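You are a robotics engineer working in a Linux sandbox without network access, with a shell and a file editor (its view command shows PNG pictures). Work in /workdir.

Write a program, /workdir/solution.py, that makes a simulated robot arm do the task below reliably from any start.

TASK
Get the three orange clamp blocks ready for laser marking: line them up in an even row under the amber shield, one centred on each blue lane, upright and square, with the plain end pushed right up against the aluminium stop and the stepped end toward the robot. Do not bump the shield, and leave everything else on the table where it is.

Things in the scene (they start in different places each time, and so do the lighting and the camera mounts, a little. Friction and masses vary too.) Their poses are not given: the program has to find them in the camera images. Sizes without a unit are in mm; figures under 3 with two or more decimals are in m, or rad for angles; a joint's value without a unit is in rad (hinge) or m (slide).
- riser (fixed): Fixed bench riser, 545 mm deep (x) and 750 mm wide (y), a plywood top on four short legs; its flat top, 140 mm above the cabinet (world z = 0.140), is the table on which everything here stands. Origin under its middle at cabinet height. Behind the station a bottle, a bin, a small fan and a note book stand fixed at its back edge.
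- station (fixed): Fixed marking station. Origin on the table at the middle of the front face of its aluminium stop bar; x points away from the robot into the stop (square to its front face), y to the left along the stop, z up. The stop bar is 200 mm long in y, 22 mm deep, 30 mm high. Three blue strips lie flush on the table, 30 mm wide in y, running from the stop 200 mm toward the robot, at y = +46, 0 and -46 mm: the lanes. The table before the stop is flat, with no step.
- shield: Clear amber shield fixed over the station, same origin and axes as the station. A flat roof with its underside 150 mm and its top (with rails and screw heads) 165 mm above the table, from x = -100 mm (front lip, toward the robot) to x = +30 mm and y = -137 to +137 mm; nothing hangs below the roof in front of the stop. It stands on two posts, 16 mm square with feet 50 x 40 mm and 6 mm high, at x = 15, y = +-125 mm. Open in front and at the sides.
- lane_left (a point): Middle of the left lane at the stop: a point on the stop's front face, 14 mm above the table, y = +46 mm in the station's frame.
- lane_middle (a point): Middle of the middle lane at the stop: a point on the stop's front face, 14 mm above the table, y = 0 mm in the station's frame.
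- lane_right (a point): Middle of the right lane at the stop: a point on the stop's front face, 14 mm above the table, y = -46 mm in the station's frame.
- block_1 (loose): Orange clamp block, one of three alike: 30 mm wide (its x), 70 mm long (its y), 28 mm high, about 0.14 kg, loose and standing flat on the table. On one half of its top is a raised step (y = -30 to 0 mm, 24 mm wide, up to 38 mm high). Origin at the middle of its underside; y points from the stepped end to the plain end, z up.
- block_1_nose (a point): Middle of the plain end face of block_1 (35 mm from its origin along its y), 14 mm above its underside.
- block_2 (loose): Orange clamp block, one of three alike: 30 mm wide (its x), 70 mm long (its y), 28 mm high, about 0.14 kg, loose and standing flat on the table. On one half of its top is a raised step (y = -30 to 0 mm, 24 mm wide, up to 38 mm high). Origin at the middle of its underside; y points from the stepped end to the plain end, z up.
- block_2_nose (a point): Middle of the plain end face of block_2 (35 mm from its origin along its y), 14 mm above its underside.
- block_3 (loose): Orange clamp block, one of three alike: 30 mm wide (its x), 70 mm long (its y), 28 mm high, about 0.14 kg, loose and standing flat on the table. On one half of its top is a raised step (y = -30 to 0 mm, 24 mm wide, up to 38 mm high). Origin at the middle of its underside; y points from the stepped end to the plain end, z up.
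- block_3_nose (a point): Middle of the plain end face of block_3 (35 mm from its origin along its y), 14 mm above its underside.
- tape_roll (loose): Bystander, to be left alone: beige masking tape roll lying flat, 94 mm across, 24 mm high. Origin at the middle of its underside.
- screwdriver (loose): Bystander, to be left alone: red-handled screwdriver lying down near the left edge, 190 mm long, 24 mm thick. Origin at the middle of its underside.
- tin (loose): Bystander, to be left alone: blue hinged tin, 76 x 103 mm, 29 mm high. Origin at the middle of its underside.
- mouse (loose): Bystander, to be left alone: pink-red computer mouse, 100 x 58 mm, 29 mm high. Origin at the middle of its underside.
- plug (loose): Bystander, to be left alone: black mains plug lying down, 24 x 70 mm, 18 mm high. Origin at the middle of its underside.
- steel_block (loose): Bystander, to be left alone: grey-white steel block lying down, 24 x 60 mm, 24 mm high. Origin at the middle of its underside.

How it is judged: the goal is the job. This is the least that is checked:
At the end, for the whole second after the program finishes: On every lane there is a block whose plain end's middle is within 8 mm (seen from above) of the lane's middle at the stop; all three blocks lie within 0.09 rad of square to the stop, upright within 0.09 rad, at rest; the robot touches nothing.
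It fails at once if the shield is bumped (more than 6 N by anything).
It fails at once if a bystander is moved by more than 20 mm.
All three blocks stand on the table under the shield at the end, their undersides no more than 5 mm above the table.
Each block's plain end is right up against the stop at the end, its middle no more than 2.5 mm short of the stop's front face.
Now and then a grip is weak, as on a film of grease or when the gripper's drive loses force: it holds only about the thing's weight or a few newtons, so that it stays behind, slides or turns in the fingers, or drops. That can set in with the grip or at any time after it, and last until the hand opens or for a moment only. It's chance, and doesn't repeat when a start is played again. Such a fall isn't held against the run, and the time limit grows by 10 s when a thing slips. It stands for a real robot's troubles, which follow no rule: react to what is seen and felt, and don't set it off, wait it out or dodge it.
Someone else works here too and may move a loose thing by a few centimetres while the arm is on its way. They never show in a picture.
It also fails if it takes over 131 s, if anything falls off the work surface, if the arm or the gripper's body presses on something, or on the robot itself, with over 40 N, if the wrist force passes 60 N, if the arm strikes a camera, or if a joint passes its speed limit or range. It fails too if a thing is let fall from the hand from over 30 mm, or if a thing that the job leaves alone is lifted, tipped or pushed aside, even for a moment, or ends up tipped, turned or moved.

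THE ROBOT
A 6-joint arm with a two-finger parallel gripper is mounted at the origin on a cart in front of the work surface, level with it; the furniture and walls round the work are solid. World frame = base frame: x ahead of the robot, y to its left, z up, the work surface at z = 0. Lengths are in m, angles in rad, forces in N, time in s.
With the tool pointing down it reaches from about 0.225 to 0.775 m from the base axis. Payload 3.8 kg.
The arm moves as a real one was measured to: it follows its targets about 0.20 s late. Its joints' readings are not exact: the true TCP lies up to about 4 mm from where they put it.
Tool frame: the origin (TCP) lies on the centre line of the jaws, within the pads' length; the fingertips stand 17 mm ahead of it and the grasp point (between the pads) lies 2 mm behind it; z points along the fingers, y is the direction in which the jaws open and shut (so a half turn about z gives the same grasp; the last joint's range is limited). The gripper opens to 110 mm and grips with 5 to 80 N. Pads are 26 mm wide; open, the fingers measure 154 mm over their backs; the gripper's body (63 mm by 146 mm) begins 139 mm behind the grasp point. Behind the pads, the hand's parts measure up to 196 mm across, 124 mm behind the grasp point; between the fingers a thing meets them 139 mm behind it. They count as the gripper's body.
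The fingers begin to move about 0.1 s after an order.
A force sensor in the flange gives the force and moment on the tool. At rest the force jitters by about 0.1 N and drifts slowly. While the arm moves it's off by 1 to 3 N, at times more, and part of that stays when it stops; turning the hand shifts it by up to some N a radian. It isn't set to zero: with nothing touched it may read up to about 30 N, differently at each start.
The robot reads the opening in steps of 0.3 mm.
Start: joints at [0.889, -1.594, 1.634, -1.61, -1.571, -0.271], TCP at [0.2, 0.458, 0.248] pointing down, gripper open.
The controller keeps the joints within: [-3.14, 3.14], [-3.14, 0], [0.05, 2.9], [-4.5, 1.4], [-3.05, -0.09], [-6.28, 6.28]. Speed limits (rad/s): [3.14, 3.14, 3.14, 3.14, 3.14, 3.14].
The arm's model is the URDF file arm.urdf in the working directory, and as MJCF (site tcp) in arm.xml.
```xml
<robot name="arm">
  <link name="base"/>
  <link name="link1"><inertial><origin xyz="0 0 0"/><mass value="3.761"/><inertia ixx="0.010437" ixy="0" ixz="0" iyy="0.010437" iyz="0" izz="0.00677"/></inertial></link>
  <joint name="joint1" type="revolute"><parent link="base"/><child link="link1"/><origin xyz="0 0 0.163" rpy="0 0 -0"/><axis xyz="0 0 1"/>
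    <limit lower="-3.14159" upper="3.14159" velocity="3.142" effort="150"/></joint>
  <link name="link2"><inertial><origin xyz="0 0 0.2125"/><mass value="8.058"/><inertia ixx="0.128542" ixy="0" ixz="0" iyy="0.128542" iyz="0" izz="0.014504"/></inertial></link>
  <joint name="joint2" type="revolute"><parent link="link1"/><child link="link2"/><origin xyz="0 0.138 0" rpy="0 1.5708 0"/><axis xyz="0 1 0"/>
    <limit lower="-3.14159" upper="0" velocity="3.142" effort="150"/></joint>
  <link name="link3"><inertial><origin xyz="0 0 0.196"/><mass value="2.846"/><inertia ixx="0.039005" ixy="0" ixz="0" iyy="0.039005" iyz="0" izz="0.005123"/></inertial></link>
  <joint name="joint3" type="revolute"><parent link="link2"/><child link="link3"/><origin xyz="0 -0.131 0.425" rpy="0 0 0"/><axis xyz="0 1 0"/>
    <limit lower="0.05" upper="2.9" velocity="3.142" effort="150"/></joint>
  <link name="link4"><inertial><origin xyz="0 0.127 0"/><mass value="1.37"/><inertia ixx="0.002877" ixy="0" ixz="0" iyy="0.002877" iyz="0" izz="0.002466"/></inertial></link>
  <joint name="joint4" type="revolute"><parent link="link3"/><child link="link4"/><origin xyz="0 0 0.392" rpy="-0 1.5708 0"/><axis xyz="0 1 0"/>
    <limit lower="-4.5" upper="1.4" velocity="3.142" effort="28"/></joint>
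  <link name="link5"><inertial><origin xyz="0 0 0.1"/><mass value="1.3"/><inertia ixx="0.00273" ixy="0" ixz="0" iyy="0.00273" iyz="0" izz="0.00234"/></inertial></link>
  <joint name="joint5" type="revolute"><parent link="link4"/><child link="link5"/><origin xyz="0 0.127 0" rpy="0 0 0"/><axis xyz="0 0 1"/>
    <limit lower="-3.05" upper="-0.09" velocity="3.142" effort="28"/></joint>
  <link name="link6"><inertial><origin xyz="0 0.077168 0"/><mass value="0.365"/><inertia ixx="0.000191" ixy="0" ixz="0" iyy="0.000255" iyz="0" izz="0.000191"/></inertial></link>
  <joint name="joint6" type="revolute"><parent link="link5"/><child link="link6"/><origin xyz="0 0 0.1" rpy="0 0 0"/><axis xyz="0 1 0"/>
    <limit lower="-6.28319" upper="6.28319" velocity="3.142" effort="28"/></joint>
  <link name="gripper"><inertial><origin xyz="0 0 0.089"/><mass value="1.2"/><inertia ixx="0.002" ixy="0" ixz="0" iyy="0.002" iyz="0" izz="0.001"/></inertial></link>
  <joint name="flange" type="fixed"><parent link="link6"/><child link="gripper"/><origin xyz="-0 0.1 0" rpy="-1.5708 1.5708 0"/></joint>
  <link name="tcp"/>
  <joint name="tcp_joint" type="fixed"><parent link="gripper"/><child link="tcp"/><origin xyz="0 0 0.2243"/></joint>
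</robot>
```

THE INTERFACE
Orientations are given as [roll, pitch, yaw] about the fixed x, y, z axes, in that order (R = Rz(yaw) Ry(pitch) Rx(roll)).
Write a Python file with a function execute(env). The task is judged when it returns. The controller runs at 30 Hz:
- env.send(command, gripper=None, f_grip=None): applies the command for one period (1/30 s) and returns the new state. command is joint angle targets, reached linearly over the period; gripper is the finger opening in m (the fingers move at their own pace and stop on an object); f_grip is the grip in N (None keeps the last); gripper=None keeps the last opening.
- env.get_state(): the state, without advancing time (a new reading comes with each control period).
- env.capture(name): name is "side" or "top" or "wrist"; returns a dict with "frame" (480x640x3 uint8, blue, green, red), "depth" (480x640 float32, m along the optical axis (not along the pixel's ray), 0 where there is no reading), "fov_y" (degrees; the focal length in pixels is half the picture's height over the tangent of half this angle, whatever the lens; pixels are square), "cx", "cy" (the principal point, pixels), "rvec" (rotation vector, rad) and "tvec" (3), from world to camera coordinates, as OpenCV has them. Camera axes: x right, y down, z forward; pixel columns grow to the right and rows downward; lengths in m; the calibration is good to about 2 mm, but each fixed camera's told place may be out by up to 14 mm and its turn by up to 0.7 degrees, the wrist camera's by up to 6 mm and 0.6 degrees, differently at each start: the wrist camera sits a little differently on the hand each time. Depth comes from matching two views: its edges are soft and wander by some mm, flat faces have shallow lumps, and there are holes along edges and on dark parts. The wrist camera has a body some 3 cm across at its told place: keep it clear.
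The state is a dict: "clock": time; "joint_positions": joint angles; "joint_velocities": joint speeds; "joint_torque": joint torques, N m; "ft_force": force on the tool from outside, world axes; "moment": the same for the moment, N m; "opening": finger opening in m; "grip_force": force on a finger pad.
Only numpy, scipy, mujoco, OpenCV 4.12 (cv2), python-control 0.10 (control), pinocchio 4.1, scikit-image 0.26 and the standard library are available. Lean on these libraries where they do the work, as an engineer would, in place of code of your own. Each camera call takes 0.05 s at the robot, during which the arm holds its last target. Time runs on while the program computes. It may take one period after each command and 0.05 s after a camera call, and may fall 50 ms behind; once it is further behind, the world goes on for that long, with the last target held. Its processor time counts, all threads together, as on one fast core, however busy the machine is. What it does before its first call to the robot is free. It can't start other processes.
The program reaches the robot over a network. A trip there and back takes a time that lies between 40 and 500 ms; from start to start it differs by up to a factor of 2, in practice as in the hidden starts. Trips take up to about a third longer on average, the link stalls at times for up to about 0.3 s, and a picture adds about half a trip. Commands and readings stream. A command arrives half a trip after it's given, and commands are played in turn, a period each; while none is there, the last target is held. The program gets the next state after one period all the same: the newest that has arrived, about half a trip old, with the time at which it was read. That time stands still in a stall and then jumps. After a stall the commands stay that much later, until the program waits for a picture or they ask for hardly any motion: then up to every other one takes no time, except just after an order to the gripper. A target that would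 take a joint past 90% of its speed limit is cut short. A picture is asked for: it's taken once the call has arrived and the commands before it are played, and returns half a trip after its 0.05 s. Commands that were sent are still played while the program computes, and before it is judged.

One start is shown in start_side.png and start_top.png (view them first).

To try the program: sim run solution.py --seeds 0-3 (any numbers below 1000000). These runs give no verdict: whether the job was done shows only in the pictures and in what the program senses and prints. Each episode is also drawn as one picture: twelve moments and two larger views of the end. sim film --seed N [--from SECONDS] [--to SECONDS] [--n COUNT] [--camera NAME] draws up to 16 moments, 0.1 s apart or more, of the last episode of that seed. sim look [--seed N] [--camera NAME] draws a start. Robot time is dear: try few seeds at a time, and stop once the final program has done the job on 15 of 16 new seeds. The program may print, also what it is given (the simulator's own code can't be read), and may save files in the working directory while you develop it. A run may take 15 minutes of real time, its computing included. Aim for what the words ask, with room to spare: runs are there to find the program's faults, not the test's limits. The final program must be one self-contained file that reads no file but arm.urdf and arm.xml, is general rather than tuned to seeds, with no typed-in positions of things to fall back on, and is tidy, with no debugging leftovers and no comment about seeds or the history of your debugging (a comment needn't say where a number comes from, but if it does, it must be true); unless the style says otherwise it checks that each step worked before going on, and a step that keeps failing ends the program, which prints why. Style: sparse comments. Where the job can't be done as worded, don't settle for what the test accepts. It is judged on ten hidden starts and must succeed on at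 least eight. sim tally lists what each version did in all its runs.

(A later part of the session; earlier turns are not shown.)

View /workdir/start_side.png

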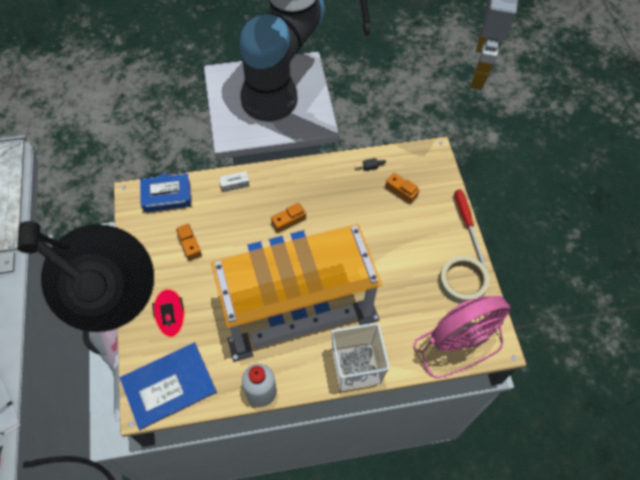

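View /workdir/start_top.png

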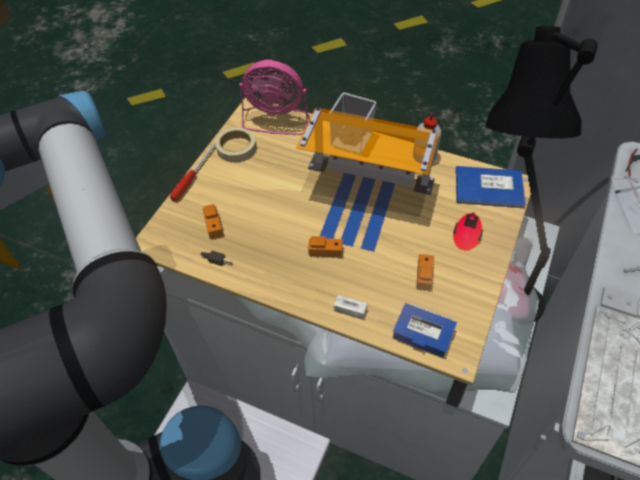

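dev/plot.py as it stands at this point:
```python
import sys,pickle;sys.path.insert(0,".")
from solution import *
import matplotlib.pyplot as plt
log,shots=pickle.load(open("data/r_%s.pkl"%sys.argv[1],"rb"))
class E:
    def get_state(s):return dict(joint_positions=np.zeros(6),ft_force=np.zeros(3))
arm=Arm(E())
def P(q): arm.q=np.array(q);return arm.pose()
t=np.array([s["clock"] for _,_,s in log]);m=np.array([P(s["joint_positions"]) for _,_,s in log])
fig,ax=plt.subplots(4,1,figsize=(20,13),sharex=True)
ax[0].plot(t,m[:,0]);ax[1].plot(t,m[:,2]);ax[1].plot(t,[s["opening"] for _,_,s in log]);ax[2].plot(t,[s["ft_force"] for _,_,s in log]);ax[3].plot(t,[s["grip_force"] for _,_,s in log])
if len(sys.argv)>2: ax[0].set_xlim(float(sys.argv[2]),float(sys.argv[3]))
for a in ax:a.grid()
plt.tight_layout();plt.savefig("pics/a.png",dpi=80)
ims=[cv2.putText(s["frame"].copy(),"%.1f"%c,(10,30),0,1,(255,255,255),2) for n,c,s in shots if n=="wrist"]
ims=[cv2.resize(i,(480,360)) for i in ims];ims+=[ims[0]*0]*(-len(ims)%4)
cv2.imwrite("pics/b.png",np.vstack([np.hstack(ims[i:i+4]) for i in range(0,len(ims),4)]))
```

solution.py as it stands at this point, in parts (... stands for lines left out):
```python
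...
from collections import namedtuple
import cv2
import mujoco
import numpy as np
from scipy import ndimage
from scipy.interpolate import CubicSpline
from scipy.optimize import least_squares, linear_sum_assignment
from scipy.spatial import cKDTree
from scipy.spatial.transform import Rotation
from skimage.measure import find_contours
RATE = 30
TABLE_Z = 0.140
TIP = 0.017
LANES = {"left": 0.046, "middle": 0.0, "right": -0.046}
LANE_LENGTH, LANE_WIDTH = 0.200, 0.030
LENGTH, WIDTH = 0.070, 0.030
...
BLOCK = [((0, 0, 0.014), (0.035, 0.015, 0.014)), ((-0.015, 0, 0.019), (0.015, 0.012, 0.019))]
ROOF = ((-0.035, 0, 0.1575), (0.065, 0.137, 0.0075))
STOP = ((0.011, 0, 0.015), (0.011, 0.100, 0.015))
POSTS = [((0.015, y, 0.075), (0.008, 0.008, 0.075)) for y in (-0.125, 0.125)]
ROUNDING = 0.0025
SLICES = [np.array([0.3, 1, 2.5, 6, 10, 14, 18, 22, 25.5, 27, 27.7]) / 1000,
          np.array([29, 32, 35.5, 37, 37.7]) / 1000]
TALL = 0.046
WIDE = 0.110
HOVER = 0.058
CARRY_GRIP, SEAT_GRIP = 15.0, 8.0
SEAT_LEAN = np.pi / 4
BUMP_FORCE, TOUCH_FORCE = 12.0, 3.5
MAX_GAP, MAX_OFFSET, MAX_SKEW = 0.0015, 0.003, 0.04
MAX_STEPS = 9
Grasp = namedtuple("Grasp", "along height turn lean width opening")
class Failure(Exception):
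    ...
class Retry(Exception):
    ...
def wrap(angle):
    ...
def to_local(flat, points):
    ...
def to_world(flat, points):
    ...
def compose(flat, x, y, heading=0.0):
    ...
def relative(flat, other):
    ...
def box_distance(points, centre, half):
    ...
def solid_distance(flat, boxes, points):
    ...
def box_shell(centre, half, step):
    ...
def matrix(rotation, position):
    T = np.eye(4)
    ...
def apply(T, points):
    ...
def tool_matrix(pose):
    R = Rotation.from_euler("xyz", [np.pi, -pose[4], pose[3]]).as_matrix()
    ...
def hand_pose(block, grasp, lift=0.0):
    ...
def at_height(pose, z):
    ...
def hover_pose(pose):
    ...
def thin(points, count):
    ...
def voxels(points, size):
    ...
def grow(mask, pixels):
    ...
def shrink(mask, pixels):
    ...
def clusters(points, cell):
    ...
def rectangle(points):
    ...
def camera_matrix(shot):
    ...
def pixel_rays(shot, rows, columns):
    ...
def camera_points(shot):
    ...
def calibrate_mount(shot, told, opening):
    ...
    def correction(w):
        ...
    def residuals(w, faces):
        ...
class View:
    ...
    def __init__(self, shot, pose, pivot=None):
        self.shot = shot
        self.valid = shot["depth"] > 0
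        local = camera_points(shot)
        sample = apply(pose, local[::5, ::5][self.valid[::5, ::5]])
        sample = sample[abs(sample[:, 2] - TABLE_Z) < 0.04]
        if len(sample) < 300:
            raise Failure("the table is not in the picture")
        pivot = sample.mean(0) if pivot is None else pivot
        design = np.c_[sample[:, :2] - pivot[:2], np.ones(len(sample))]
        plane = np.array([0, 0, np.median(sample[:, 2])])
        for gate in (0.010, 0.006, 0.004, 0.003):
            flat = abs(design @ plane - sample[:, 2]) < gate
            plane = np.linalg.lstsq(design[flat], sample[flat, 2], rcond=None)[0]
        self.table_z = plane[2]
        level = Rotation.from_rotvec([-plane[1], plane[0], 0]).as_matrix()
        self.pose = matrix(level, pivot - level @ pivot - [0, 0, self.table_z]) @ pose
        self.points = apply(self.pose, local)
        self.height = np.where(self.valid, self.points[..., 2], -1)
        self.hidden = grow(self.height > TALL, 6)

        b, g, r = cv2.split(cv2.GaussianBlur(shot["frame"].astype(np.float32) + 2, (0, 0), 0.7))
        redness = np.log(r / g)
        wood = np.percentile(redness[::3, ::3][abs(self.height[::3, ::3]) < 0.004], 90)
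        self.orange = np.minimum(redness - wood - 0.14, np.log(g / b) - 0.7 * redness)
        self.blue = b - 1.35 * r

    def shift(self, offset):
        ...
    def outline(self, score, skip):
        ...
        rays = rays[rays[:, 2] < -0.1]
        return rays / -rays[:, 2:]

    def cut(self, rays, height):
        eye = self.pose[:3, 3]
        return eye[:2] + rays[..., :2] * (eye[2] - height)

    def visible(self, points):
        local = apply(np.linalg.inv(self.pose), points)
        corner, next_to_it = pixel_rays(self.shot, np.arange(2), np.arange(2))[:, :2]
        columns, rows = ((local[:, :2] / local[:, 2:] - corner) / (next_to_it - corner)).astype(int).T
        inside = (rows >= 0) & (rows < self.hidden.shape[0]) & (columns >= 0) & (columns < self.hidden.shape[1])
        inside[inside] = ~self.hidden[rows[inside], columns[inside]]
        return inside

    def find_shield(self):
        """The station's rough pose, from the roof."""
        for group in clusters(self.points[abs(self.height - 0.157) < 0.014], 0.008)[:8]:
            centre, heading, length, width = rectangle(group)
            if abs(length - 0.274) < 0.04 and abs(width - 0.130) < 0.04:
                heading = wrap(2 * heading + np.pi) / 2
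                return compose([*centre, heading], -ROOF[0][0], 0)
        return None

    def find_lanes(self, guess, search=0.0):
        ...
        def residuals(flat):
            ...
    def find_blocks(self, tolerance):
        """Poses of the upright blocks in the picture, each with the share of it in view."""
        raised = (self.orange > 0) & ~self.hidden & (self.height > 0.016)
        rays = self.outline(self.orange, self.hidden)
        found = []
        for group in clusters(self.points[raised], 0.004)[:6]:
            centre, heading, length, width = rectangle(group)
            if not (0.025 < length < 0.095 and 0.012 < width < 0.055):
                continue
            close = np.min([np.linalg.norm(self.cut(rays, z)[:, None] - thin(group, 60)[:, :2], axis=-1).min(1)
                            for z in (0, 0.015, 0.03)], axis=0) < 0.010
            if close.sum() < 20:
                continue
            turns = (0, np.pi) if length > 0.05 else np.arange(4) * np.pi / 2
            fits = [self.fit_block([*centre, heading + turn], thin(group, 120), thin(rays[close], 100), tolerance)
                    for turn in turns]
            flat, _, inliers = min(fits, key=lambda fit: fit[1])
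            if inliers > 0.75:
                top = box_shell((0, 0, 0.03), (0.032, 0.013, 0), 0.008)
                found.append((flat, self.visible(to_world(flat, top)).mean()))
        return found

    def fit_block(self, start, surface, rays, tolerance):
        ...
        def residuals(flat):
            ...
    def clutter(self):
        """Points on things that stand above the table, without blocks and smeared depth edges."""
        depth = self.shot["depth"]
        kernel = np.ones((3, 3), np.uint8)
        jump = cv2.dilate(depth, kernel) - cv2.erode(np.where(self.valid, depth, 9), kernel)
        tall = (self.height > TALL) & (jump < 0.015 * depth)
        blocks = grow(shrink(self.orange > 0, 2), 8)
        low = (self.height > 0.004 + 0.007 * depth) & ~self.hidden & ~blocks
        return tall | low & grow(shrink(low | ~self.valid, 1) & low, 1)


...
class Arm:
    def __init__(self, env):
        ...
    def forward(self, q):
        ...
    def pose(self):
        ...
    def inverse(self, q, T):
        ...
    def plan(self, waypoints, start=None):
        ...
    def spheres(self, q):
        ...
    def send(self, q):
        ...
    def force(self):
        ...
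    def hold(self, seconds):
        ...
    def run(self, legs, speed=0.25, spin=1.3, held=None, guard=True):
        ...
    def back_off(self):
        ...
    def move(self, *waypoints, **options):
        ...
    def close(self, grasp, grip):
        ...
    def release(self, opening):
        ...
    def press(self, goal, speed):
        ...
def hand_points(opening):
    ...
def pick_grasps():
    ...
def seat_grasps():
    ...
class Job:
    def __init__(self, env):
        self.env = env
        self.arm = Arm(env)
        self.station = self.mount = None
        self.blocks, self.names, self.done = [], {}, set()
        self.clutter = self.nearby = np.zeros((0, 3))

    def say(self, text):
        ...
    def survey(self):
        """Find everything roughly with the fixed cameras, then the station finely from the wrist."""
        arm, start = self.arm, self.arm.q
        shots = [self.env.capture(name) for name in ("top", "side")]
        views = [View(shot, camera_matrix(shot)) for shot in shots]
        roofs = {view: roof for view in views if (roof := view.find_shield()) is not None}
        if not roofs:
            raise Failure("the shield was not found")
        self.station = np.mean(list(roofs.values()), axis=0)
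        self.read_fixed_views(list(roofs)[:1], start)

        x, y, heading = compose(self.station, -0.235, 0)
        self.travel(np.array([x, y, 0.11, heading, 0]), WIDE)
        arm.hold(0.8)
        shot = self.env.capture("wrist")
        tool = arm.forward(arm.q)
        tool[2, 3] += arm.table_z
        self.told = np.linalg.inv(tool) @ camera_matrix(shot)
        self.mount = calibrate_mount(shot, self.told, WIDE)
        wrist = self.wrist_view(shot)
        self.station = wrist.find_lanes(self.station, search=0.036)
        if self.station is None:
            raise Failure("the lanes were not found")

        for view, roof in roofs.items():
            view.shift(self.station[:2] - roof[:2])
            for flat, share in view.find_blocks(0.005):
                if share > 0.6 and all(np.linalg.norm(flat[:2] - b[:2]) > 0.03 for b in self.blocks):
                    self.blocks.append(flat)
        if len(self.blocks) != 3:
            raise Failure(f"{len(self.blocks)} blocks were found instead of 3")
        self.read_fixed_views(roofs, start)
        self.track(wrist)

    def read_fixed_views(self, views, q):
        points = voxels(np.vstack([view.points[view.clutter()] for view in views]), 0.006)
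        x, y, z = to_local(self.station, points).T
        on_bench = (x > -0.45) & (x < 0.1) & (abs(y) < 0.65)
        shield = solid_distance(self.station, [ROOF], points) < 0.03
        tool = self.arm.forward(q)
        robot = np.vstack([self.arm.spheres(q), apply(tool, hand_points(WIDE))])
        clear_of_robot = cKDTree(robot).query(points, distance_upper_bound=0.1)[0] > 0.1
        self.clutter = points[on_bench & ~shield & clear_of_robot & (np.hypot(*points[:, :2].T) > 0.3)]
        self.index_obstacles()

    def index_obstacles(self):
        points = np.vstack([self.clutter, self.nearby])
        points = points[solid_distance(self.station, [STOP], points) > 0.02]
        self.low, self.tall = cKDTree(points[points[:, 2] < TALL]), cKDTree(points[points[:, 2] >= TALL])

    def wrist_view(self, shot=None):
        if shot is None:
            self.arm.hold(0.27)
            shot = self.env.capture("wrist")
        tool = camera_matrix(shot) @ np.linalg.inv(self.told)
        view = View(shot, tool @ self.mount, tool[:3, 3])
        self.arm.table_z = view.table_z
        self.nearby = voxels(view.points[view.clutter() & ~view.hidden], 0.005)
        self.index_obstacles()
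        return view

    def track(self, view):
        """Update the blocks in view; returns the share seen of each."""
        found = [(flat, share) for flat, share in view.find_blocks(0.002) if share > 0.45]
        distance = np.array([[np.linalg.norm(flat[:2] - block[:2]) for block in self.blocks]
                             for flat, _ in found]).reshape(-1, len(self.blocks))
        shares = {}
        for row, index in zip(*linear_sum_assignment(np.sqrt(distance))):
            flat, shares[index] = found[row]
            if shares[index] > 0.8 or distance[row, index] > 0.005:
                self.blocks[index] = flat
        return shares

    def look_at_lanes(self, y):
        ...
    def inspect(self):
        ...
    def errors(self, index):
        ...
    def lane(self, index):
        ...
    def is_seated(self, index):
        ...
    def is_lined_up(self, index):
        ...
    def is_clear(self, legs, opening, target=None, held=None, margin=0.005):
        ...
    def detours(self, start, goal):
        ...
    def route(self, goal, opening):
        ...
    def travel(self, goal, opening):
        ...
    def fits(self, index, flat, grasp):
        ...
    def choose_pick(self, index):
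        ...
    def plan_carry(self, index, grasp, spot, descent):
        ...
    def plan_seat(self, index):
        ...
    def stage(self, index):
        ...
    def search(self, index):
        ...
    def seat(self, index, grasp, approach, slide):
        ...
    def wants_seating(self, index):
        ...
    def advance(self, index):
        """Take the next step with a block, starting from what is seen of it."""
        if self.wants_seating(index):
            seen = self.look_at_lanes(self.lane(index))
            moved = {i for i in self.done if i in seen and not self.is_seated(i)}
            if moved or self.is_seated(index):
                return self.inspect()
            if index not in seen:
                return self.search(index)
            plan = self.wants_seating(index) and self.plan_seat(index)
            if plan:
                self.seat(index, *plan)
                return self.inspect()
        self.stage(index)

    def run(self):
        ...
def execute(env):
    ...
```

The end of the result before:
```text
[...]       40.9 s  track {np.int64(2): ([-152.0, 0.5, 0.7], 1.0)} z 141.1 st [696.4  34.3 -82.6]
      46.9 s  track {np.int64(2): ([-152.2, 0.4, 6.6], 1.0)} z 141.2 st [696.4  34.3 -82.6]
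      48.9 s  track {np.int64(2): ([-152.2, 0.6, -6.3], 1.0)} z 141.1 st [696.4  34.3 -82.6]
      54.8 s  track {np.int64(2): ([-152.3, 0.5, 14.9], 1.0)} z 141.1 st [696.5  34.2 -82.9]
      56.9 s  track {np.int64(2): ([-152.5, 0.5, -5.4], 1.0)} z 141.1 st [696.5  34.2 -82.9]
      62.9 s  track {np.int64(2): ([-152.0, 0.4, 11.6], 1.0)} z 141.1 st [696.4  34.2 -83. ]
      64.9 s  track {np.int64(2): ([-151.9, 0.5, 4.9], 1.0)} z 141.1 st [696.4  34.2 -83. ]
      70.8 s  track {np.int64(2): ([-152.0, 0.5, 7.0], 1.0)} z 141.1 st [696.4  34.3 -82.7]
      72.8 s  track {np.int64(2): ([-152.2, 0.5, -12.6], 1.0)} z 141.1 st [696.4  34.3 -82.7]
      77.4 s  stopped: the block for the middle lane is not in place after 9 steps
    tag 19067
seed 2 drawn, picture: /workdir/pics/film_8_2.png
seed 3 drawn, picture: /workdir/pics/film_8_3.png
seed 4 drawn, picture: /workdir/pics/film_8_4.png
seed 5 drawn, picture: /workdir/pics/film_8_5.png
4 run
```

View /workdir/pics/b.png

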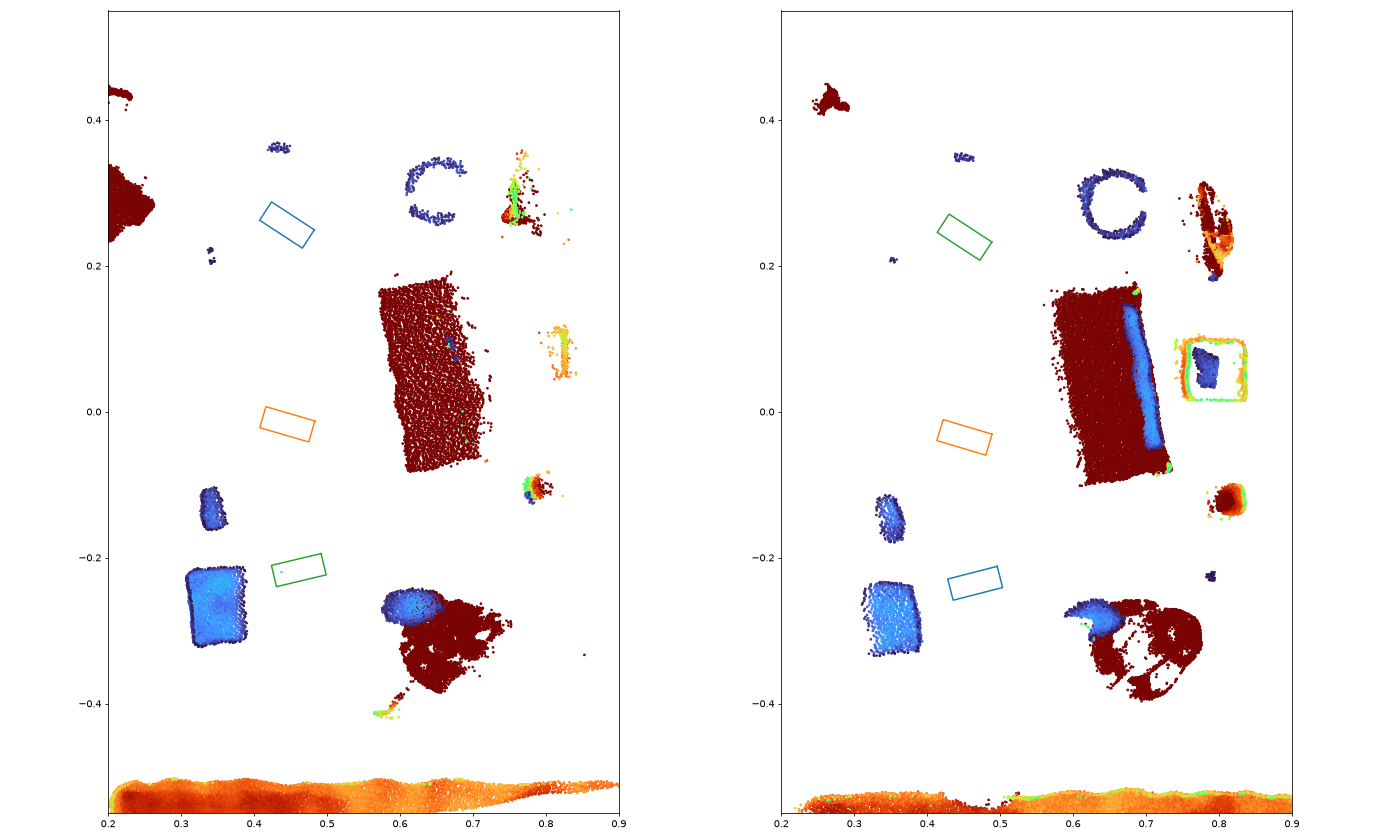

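```bash
cd /workdir; cat > dev/replay.py <<'E'
import sys,pickle,time;sys.path.insert(0,".")
import solution as S
from solution import *
np.set_printoptions(precision=3,suppress=True,linewidth=200)
class Replay:
    def __init__(s,tag):
        s.log,s.shots=pickle.load(open("data/r_%s.pkl"%tag,"rb"));s.q=s.log[0][2]["joint_positions"];s.t=0;s.o=.11;s.i=0
    def get_state(s):return dict(joint_positions=s.q,ft_force=np.zeros(3),clock=s.t,opening=max(s.o,.03),grip_force=0)
    def send(s,q,gripper=None,f_grip=None):s.q=q;s.o=gripper;s.t+=1/30;return s.get_state()
    def capture(s,n):s.i+=1;return s.shots[s.i-1][2]
def why(self,legs,opening,target=None,held=None,margin=.005):
    if legs is None:return "ik"
    shape=hand_points(opening)
    if held:
        block = to_local((held.along, 0, held.turn), box_shell((0, 0, 0.016), (0.035, 0.015, 0.016), 0.011))
        grip = tool_matrix(np.array([0, 0, held.height, 0, held.lean]));shape = np.vstack([shape, apply(np.linalg.inv(grip), block)])
    Q=np.vstack([j[1:] for p,j in legs]);P=np.vstack([apply(self.arm.forward(q),shape) for q in Q]);L=np.vstack([self.arm.spheres(q) for q in Q])
    out=["roof %.3f"%solid_distance(self.station,[ROOF],P).min(),"blk %.4f"%min(solid_distance(b,BLOCK,P).min() for i,b in enumerate(self.blocks) if i!=target)]
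    for n,t,X in(("low",self.low,P),("tall",self.tall,P),("links",self.tall,L)):
        d,i=t.query(X);k=d.argmin();out.append("%s %.3f at %s"%(n,d[k],to_local(self.station,t.data[i[k]])))
    return out
if __name__=="__main__":
    f=Job.is_clear;n=[0]
    def g(self,*a,**k):
        r=f(self,*a,**k)
        if not r and n[0]<int(sys.argv[2]):n[0]+=1;print(sys._getframe(1).f_code.co_name,why(self,*a,**k))
        return r
    Job.is_clear=g
    try:execute(Replay(sys.argv[1]))
    except IndexError:print("end")
E
python dev/replay.py 19264 3 | head -5;  python dev/replay.py 19067 4 | head; python dev/replay.py 20367 10; python dev/plot.py 20367
```

View /workdir/pics/a.png

```text
plan_carry ['roof 0.025', 'blk 0.1509', 'low 0.128 at [-0.318 -0.153  0.023]', 'tall 0.005 at [-0.223 -0.023  0.047]', 'links 0.229 at [-0.115 -0.116  0.116]']
plan_carry ['roof 0.025', 'blk 0.1389', 'low 0.128 at [-0.318 -0.153  0.023]', 'tall 0.002 at [-0.223 -0.023  0.047]', 'links 0.229 at [-0.115 -0.116  0.116]']
plan_carry ['roof 0.025', 'blk 0.1457', 'low 0.108 at [-0.318 -0.153  0.023]', 'tall 0.002 at [-0.223 -0.023  0.047]', 'links 0.229 at [-0.115 -0.116  0.116]']
   4.1 s  middle lane: there is no clear way to carry the block
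   4.5 s  middle lane: there is no clear way to carry the block
plan_seat ['roof 0.056', 'blk 0.1039', 'low 0.047 at [ 0.042 -0.006  0.021]', 'tall 0.014 at [-0.024 -0.001  0.047]', 'links 0.289 at [-0.034 -0.013  0.062]']
plan_seat ['roof 0.056', 'blk 0.1027', 'low 0.047 at [ 0.042 -0.006  0.021]', 'tall 0.014 at [-0.024 -0.001  0.047]', 'links 0.289 at [-0.034 -0.013  0.062]']
plan_seat ['roof 0.056', 'blk 0.1027', 'low 0.047 at [ 0.042 -0.006  0.021]', 'tall 0.014 at [-0.024 -0.001  0.047]', 'links 0.289 at [-0.034 -0.013  0.062]']
plan_seat ['roof 0.057', 'blk 0.1038', 'low 0.047 at [ 0.042 -0.006  0.021]', 'tall 0.014 at [-0.024 -0.001  0.047]', 'links 0.290 at [-0.034 -0.013  0.062]']
  61.5 s  stopped: the block for the middle lane is not in place after 9 steps
  15.2 s  the stop was not felt
plan_carry ['roof 0.012', 'blk 0.0497', 'low 0.040 at [-0.289 -0.211  0.022]', 'tall 0.014 at [-0.115 -0.044  0.119]', 'links 0.167 at [-0.068 -0.265  0.314]']
  32.0 s  the stop was not felt
plan_carry ['roof 0.011', 'blk 0.0495', 'low 0.071 at [-0.305  0.189  0.02 ]', 'tall 0.013 at [-0.118  0.031  0.116]', 'links 0.193 at [-0.114  0.034  0.121]']
  51.8 s  the stop was not felt
  54.2 s  left lane done: gap -0.1 mm, offset 1.0 mm, skew 0.003 rad
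  54.2 s  middle lane done: gap 0.3 mm, offset 0.5 mm, skew -0.000 rad
  54.2 s  right lane done: gap 0.2 mm, offset 0.6 mm, skew 0.002 rad
```

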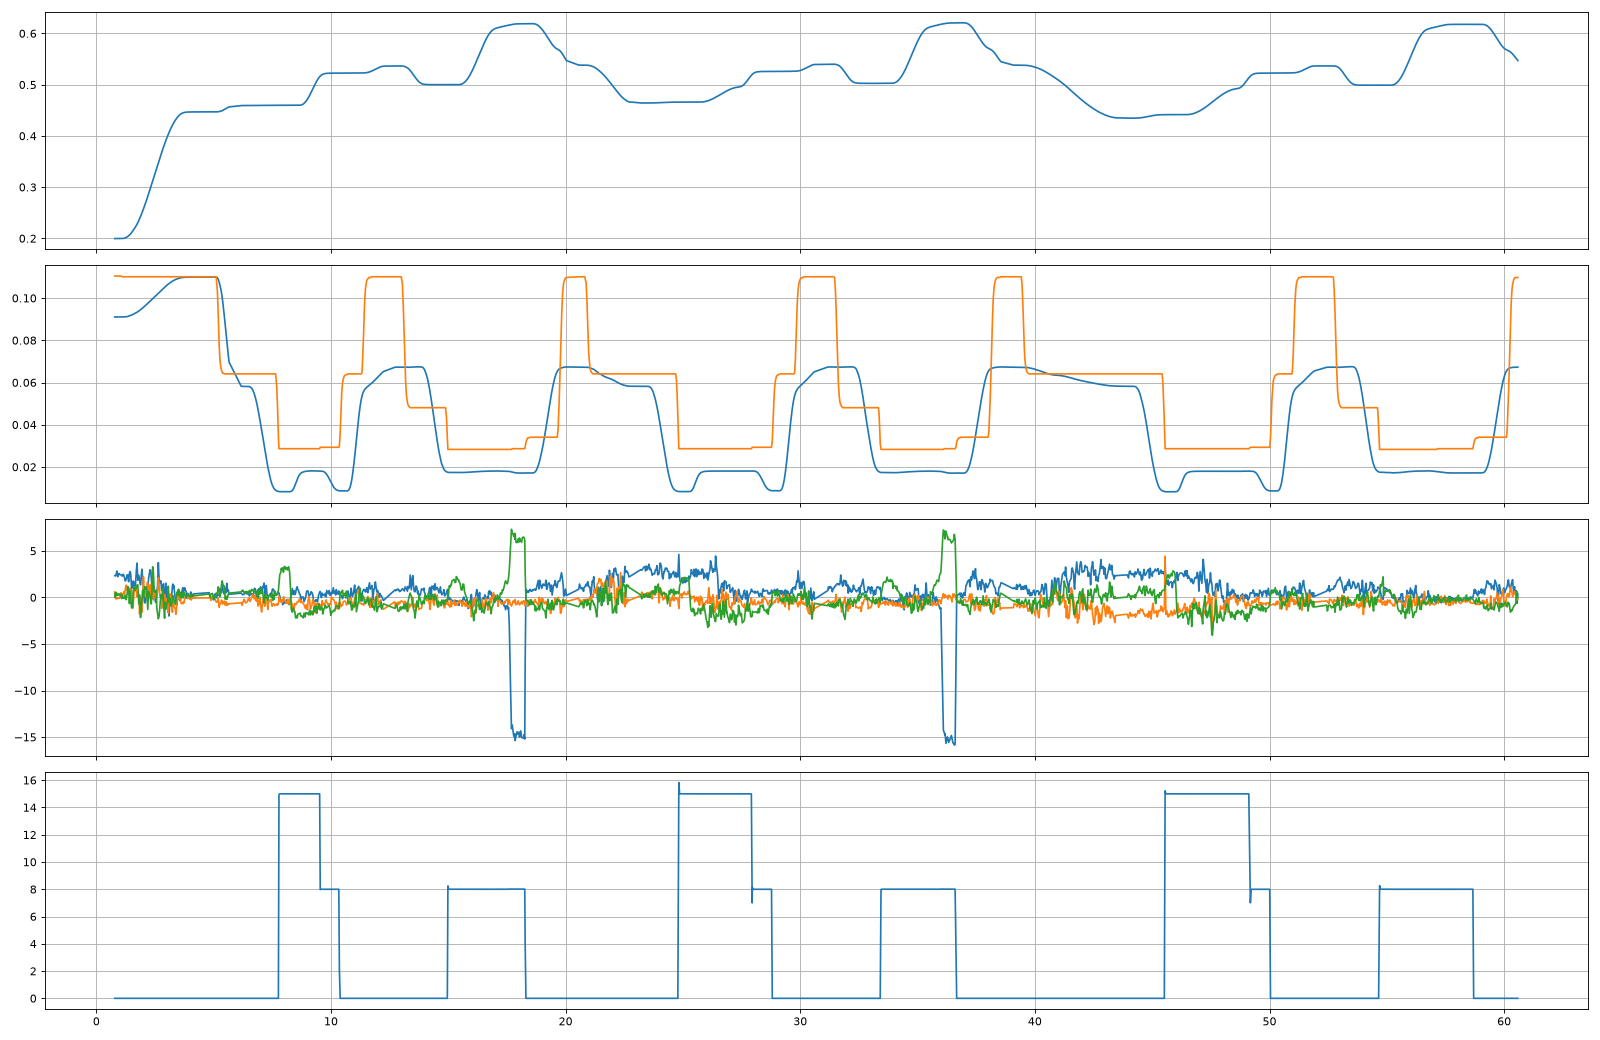

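```bash
cd /workdir; python - <<'E'
exec(open("dev/ed.py").read())
rep("self.hidden = grow(self.height > TALL, 6)","self.hidden = grow(self.solid(self.height > TALL), 6)")
between("    def visible(self","    def find_shield",'''    def solid(self, mask):
        """The mask without specks and threads; holes in the depth do not break it up."""
        return mask & grow(shrink(mask | ~self.valid, 1) & mask, 1)

    def sample(self, image, points, outside):
        """The image's values where the points appear, and the points' depths."""
        local = apply(np.linalg.inv(self.pose), points)
        corner, diagonal = pixel_rays(self.shot, np.arange(2), np.arange(2))[:, :2]
        pixels = (local[:, :2] / np.maximum(local[:, 2:], 0.001) - corner) / (diagonal - corner)
        return ndimage.map_coordinates(image, pixels.T[::-1], order=0, cval=outside), local[:, 2]

    def sees_through(self, points):
        nearest = cv2.erode(np.where(self.valid, self.shot["depth"], 9), np.ones((5, 5), np.uint8))
        reading, depth = self.sample(np.where(self.valid, nearest, 0), points, 0)
        return (depth > 0.1) & (reading > depth + 0.005)

''')
rep("found.append((flat, self.visible(to_world(flat, top)).mean()))","found.append((flat, self.sample(~self.hidden, to_world(flat, top), 0)[0].mean()))")
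rep("tall = (self.height > TALL) & (jump < 0.015 * depth)","tall = (self.height > 2 * TALL) & (jump < 0.015 * depth)")
rep("return tall | low & grow(shrink(low | ~self.valid, 1) & low, 1)","return self.solid(tall) | self.solid(low)")
rep('"""Points on things that stand above the table, without blocks and smeared depth edges."""','"""Pixels on things that stand above the table, without blocks and smeared depth edges."""')
between("    def read_fixed_views(","    def wrist_view",'''    def map_fixed_views(self, views, q):
        """Obstacles around the station, leaving out the robot as it stood at q."""
        points = voxels(np.vstack([view.points[view.clutter()] for view in views]), 0.006)
        robot = np.vstack([self.arm.spheres(q), apply(self.arm.forward(q), hand_points(WIDE))])
        off_robot = cKDTree(robot).query(points, distance_upper_bound=0.1)[0] > 0.1
        self.set_obstacles(points[off_robot & (np.hypot(*points[:, :2].T) > 0.3)])

    def set_obstacles(self, points):
        """The station and the blocks have models of their own, so their points are left out."""
        local = to_local(self.station, points)
        keep = (box_distance(local, (-0.17, 0, 0.3), (0.28, 0.65, 0.35)) < 0)
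        keep &= box_distance(local, *STOP) > 0.02
        keep &= (local[:, 2] < TALL) | (box_distance(local, (-0.035, 0, 0.08), (0.065, 0.137, 0.085)) > 0.05)
        for block in self.blocks:
            keep &= solid_distance(block, BLOCK, points) > 0.005
        self.obstacles = points[keep]
        is_low = self.obstacles[:, 2] < TALL
        self.low, self.tall = cKDTree(self.obstacles[is_low]), cKDTree(self.obstacles[~is_low])

''')
s=s.replace("self.read_fixed_views","self.map_fixed_views")
rep('''        self.nearby = voxels(view.points[view.clutter() & ~view.hidden], 0.005)
        self.index_obstacles()
''','')
rep("        self.clutter = self.nearby = np.zeros((0, 3))\n","        self.obstacles = self.low = self.tall = None\n")
rep("self.station = self.mount = None","self.station = self.told = self.mount = None")
rep('"""Update the blocks in view; returns the share seen of each."""','"""Update the blocks and obstacles in view; returns the share seen of each block."""')
rep('''                self.blocks[index] = flat
        return shares''','''                self.blocks[index] = flat
        fresh = view.points[view.clutter() & ~view.hidden]
        self.set_obstacles(voxels(np.vstack([fresh, self.obstacles[~view.sees_through(self.obstacles)]]), 0.005))
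        return shares''')
rep('''                return self.inspect()
        self.stage(index)''','''                return self.inspect()
            self.say(f"{self.names[index]} lane: the block cannot be slid in from where it is")
        self.stage(index)''')
save()
E
sed -i 's/str({i:(/str({int(i):(/' dev/tail.py
for t in 19264 19067 20367 18775 17725; do echo == $t; python dev/replay.py $t 3 2>&1| head -7; done
cat > dev/mc.py <<'E'
import sys;sys.path.insert(0,"dev")
from replay import *
from collections import Counter
def seg(a,b,c,d):
    A=np.linspace(a,b,15);B=np.linspace(c,d,15);return np.linalg.norm(A[:,None]-B,axis=-1).min()
rng=np.random.default_rng(int(sys.argv[2]));job=Job(Replay(sys.argv[1]));job.survey();arm=job.arm;q0=arm.q.copy();orig=[b.copy() for b in job.blocks]
job.names=dict(zip(sorted(range(3),key=lambda i:-orig[i][1]),LANES));obs=job.obstacles
cnt=Counter();worst=[9,9,9,0];
send=arm.env.send
def chk(q,**k):
    global worst
    if int(arm.env.t*30)%4==0:
        T=arm.forward(q);X=arm.data.xpos-[0,0,arm.table_z];Rm=arm.data.xmat.reshape(-1,3,3)
        H=apply(T,hand_points(.11));sh,el,w1,w2,w3,fl=X[2:8];up=(sh,sh+Rm[2][:,2]*.425);fa=(el,w1)
        dU=np.linalg.norm(np.linspace(*up,15)[:,None]-H,axis=-1).min()-.06;dF=np.linalg.norm(np.linspace(*fa,15)[:,None]-H,axis=-1).min()-.055
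        dW=min(seg(*up,w2,w3),seg(*up,w3,fl),seg(X[1],sh,w2,w3),seg(X[1],sh,w1,w2),seg(*up,w1,w2))-.115
        worst=[min(worst[0],dU),min(worst[1],dF),min(worst[2],dW),max(worst[3],abs(q[5]))]
    return send(q,**k)
arm.env.send=chk
for it in range(int(sys.argv[3])):
    i=int(rng.integers(3));job.blocks=[b.copy() for b in orig];n=job.names[i]
    yc={"left":.235,"middle":0,"right":-.235}[n]
    job.blocks[i]=np.array([rng.uniform(.41,.54),yc+rng.uniform(-.07,.07),rng.uniform(-np.pi,np.pi)])
    if cKDTree(obs).query(to_world(job.blocks[i],box_shell(*BLOCK[0],.01)))[0].min()<.012:continue
    if n!="middle":
        m=[k for k in job.names if job.names[k]=="middle"][0];job.blocks[m]=compose(job.station,-.035,0)
    job.set_obstacles(obs);arm.q=q0.copy();arm.opening=.11;start=relative(job.station,job.blocks[i]);hist=[];t0=time.process_time()
    try:
        if n!="middle":x,y,h=compose(job.station,-.14,0);job.travel(hover_pose([x,y,0,h,SEAT_LEAN]),WIDE)
        for k in range(3):
            if job.is_lined_up(i):break
            c=job.choose_pick(i)
            if c is None:raise Retry("no pick")
            g,spot=c;pose=hand_pose(job.blocks[i],g);job.travel(hover_pose(pose),g.opening);d=arm.plan([pose]);cr=job.plan_carry(i,g,spot,d);arm.run(d);arm.run(cr);job.blocks[i]=spot;arm.move(hover_pose(arm.pose()))
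            hist.append((round(g.turn,1),g.lean,"HIGH" if cr[0][0][-1,2]>.045 else ""))
        x,y,h=compose(job.station,-.14,job.lane(i));job.travel(hover_pose([x,y,0,h,SEAT_LEAN]),WIDE)
        p=job.plan_seat(i)
        if not p:raise Retry("no seat")
        arm.run(p[1]);arm.run(p[2]);cnt[n,tuple(hist)]+=1
    except (Retry,Failure) as e:print(n,start,hist,e)
for k,v in sorted(cnt.items()):print(v,k)
print("self clearance upper/forearm/wrist, q6",np.array(worst))
E
export OMP_NUM_THREADS=1 OPENBLAS_NUM_THREADS=1; for t in 19264 20367 17725 18775; do python dev/mc.py $t $t 150 > /tmp/mc_$t.txt 2>&1 & done; wait; tail -n 50 /tmp/mc_*.txt
```

```text
== 19264
   9.9 s  middle lane: the block cannot be slid in from where it is
  17.1 s  middle lane: the block cannot be slid in from where it is
  24.4 s  middle lane: the block cannot be slid in from where it is
  31.6 s  middle lane: the block cannot be slid in from where it is
end
== 19067
  17.8 s  the stop was not felt
  25.8 s  the stop was not felt
  33.9 s  the stop was not felt
  42.0 s  the stop was not felt
  50.0 s  the stop was not felt
  58.1 s  the stop was not felt
  66.2 s  the stop was not felt
== 20367
  15.2 s  the stop was not felt
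plan_carry ['roof 0.012', 'blk 0.0497', 'low 0.040 at [-0.289 -0.211  0.022]', 'tall 0.102 at [-0.052 -0.248  0.296]', 'links 0.167 at [-0.068 -0.265  0.314]']
  32.0 s  the stop was not felt
plan_carry ['roof 0.011', 'blk 0.0495', 'low 0.061 at [-0.306  0.211  0.008]', 'tall 0.213 at [0.072 0.252 0.103]', 'links 0.305 at [-0.068 -0.265  0.314]']
  51.8 s  the stop was not felt
  54.2 s  left lane done: gap -0.1 mm, offset 1.0 mm, skew 0.003 rad
  54.2 s  middle lane done: gap 0.3 mm, offset 0.5 mm, skew -0.000 rad
== 18775
plan_carry ['roof 0.011', 'blk 0.1677', 'low 0.104 at [-0.313 -0.113  0.01 ]', 'tall 0.221 at [-0.011 -0.259  0.304]', 'links 0.289 at [-0.017 -0.264  0.31 ]']
  18.2 s  the stop was not felt
route ['roof -0.005', 'blk 0.0236', 'low 0.053 at [-0.25  -0.267  0.031]', 'tall 0.072 at [-0.024 -0.281  0.311]', 'links 0.152 at [-0.026 -0.288  0.316]']
route ['roof 0.011', 'blk 0.0199', 'low 0.034 at [-0.25  -0.267  0.031]', 'tall 0.072 at [-0.024 -0.281  0.311]', 'links 0.153 at [-0.026 -0.288  0.316]']
  36.5 s  the stop was not felt
  52.4 s  the stop was not felt
  54.8 s  left lane done: gap -0.6 mm, offset 0.7 mm, skew 0.010 rad
== 17725
  15.5 s  the stop was not felt
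  31.1 s  the stop was not felt
  39.7 s  the stop was not felt
  48.4 s  the stop was not felt
  64.4 s  the stop was not felt
  66.9 s  left lane done: gap 0.0 mm, offset 0.2 mm, skew 0.000 rad
  66.9 s  middle lane done: gap -0.0 mm, offset 0.6 mm, skew 0.008 rad
==> /tmp/mc_17725.txt <==
right [-0.314 -0.28  -1.678] [] no pick
right [-0.311 -0.2    1.652] [] no pick
51 ('left', ((0, 0, ''),))
3 ('left', ((0, 0.3, ''),))
1 ('left', ((0, 0.55, ''),))
3 ('left', ((3.1, 0.3, ''), (0, 0, '')))
2 ('left', ((3.1, 0.55, ''), (0, 0, '')))
1 ('middle', ())
34 ('middle', ((0, 0, ''),))
1 ('middle', ((0, 0.3, ''),))
2 ('middle', ((1.6, 0, ''), (0, 0, '')))
5 ('middle', ((3.1, 0.3, ''), (0, 0, '')))
35 ('right', ((0, 0, ''),))
self clearance upper/forearm/wrist, q6 [0.16  0.014 0.095 5.689]

==> /tmp/mc_18775.txt <==
right [-0.19  -0.312 -1.082] [] no pick
39 ('left', ((0, 0, ''),))
1 ('left', ((0, 0.3, ''),))
1 ('middle', ())
3 ('middle', ((-1.6, 0.3, ''), (0, 0, '')))
40 ('middle', ((0, 0, ''),))
7 ('middle', ((0, 0.3, ''),))
2 ('middle', ((0, 0.55, ''),))
2 ('middle', ((1.6, 0, ''), (0, 0, '')))
2 ('middle', ((1.6, 0.3, ''), (0, 0, '')))
3 ('middle', ((3.1, 0.3, ''), (0, 0, '')))
1 ('middle', ((3.1, 0.55, ''), (0, 0, '')))
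33 ('right', ((0, 0, ''),))
4 ('right', ((0, 0.3, ''),))
self clearance upper/forearm/wrist, q6 [0.176 0.018 0.088 5.689]

==> /tmp/mc_19264.txt <==
right [-0.119 -0.328 -0.835] [] there is no clear way for the hand
right [-0.251 -0.235  2.429] [] no pick
56 ('left', ((0, 0, ''),))
1 ('left', ((3.1, 0.3, ''), (0, 0, '')))
1 ('middle', ())
45 ('middle', ((0, 0, ''),))
1 ('middle', ((0, 0.55, ''),))
4 ('middle', ((1.6, 0, ''), (0, 0, '')))
4 ('middle', ((3.1, 0.3, ''), (0, 0, '')))
1 ('middle', ((3.1, 0.55, ''), (0, 0, '')))
23 ('right', ((0, 0, ''),))
self clearance upper/forearm/wrist, q6 [0.185 0.017 0.091 5.735]

==> /tmp/mc_20367.txt <==
right [-0.26  -0.181 -0.661] [(1.6, 0, 'HIGH')] no pick
right [-0.247 -0.25  -1.551] [] no pick
44 ('left', ((0, 0, ''),))
1 ('middle', ())
2 ('middle', ((-1.6, 0.3, ''), (0, 0, '')))
1 ('middle', ((-1.6, 0.55, ''), (0, 0, '')))
33 ('middle', ((0, 0, ''),))
4 ('middle', ((0, 0.3, ''),))
3 ('middle', ((0, 0.55, ''),))
2 ('middle', ((1.6, 0, ''), (0, 0, '')))
1 ('middle', ((1.6, 0.3, ''), (0, 0, '')))
9 ('middle', ((3.1, 0.3, ''), (0, 0, '')))
2 ('middle', ((3.1, 0.55, ''), (0, 0, '')))
39 ('right', ((0, 0, ''),))
self clearance upper/forearm/wrist, q6 [0.143 0.021 0.085 5.347]
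```

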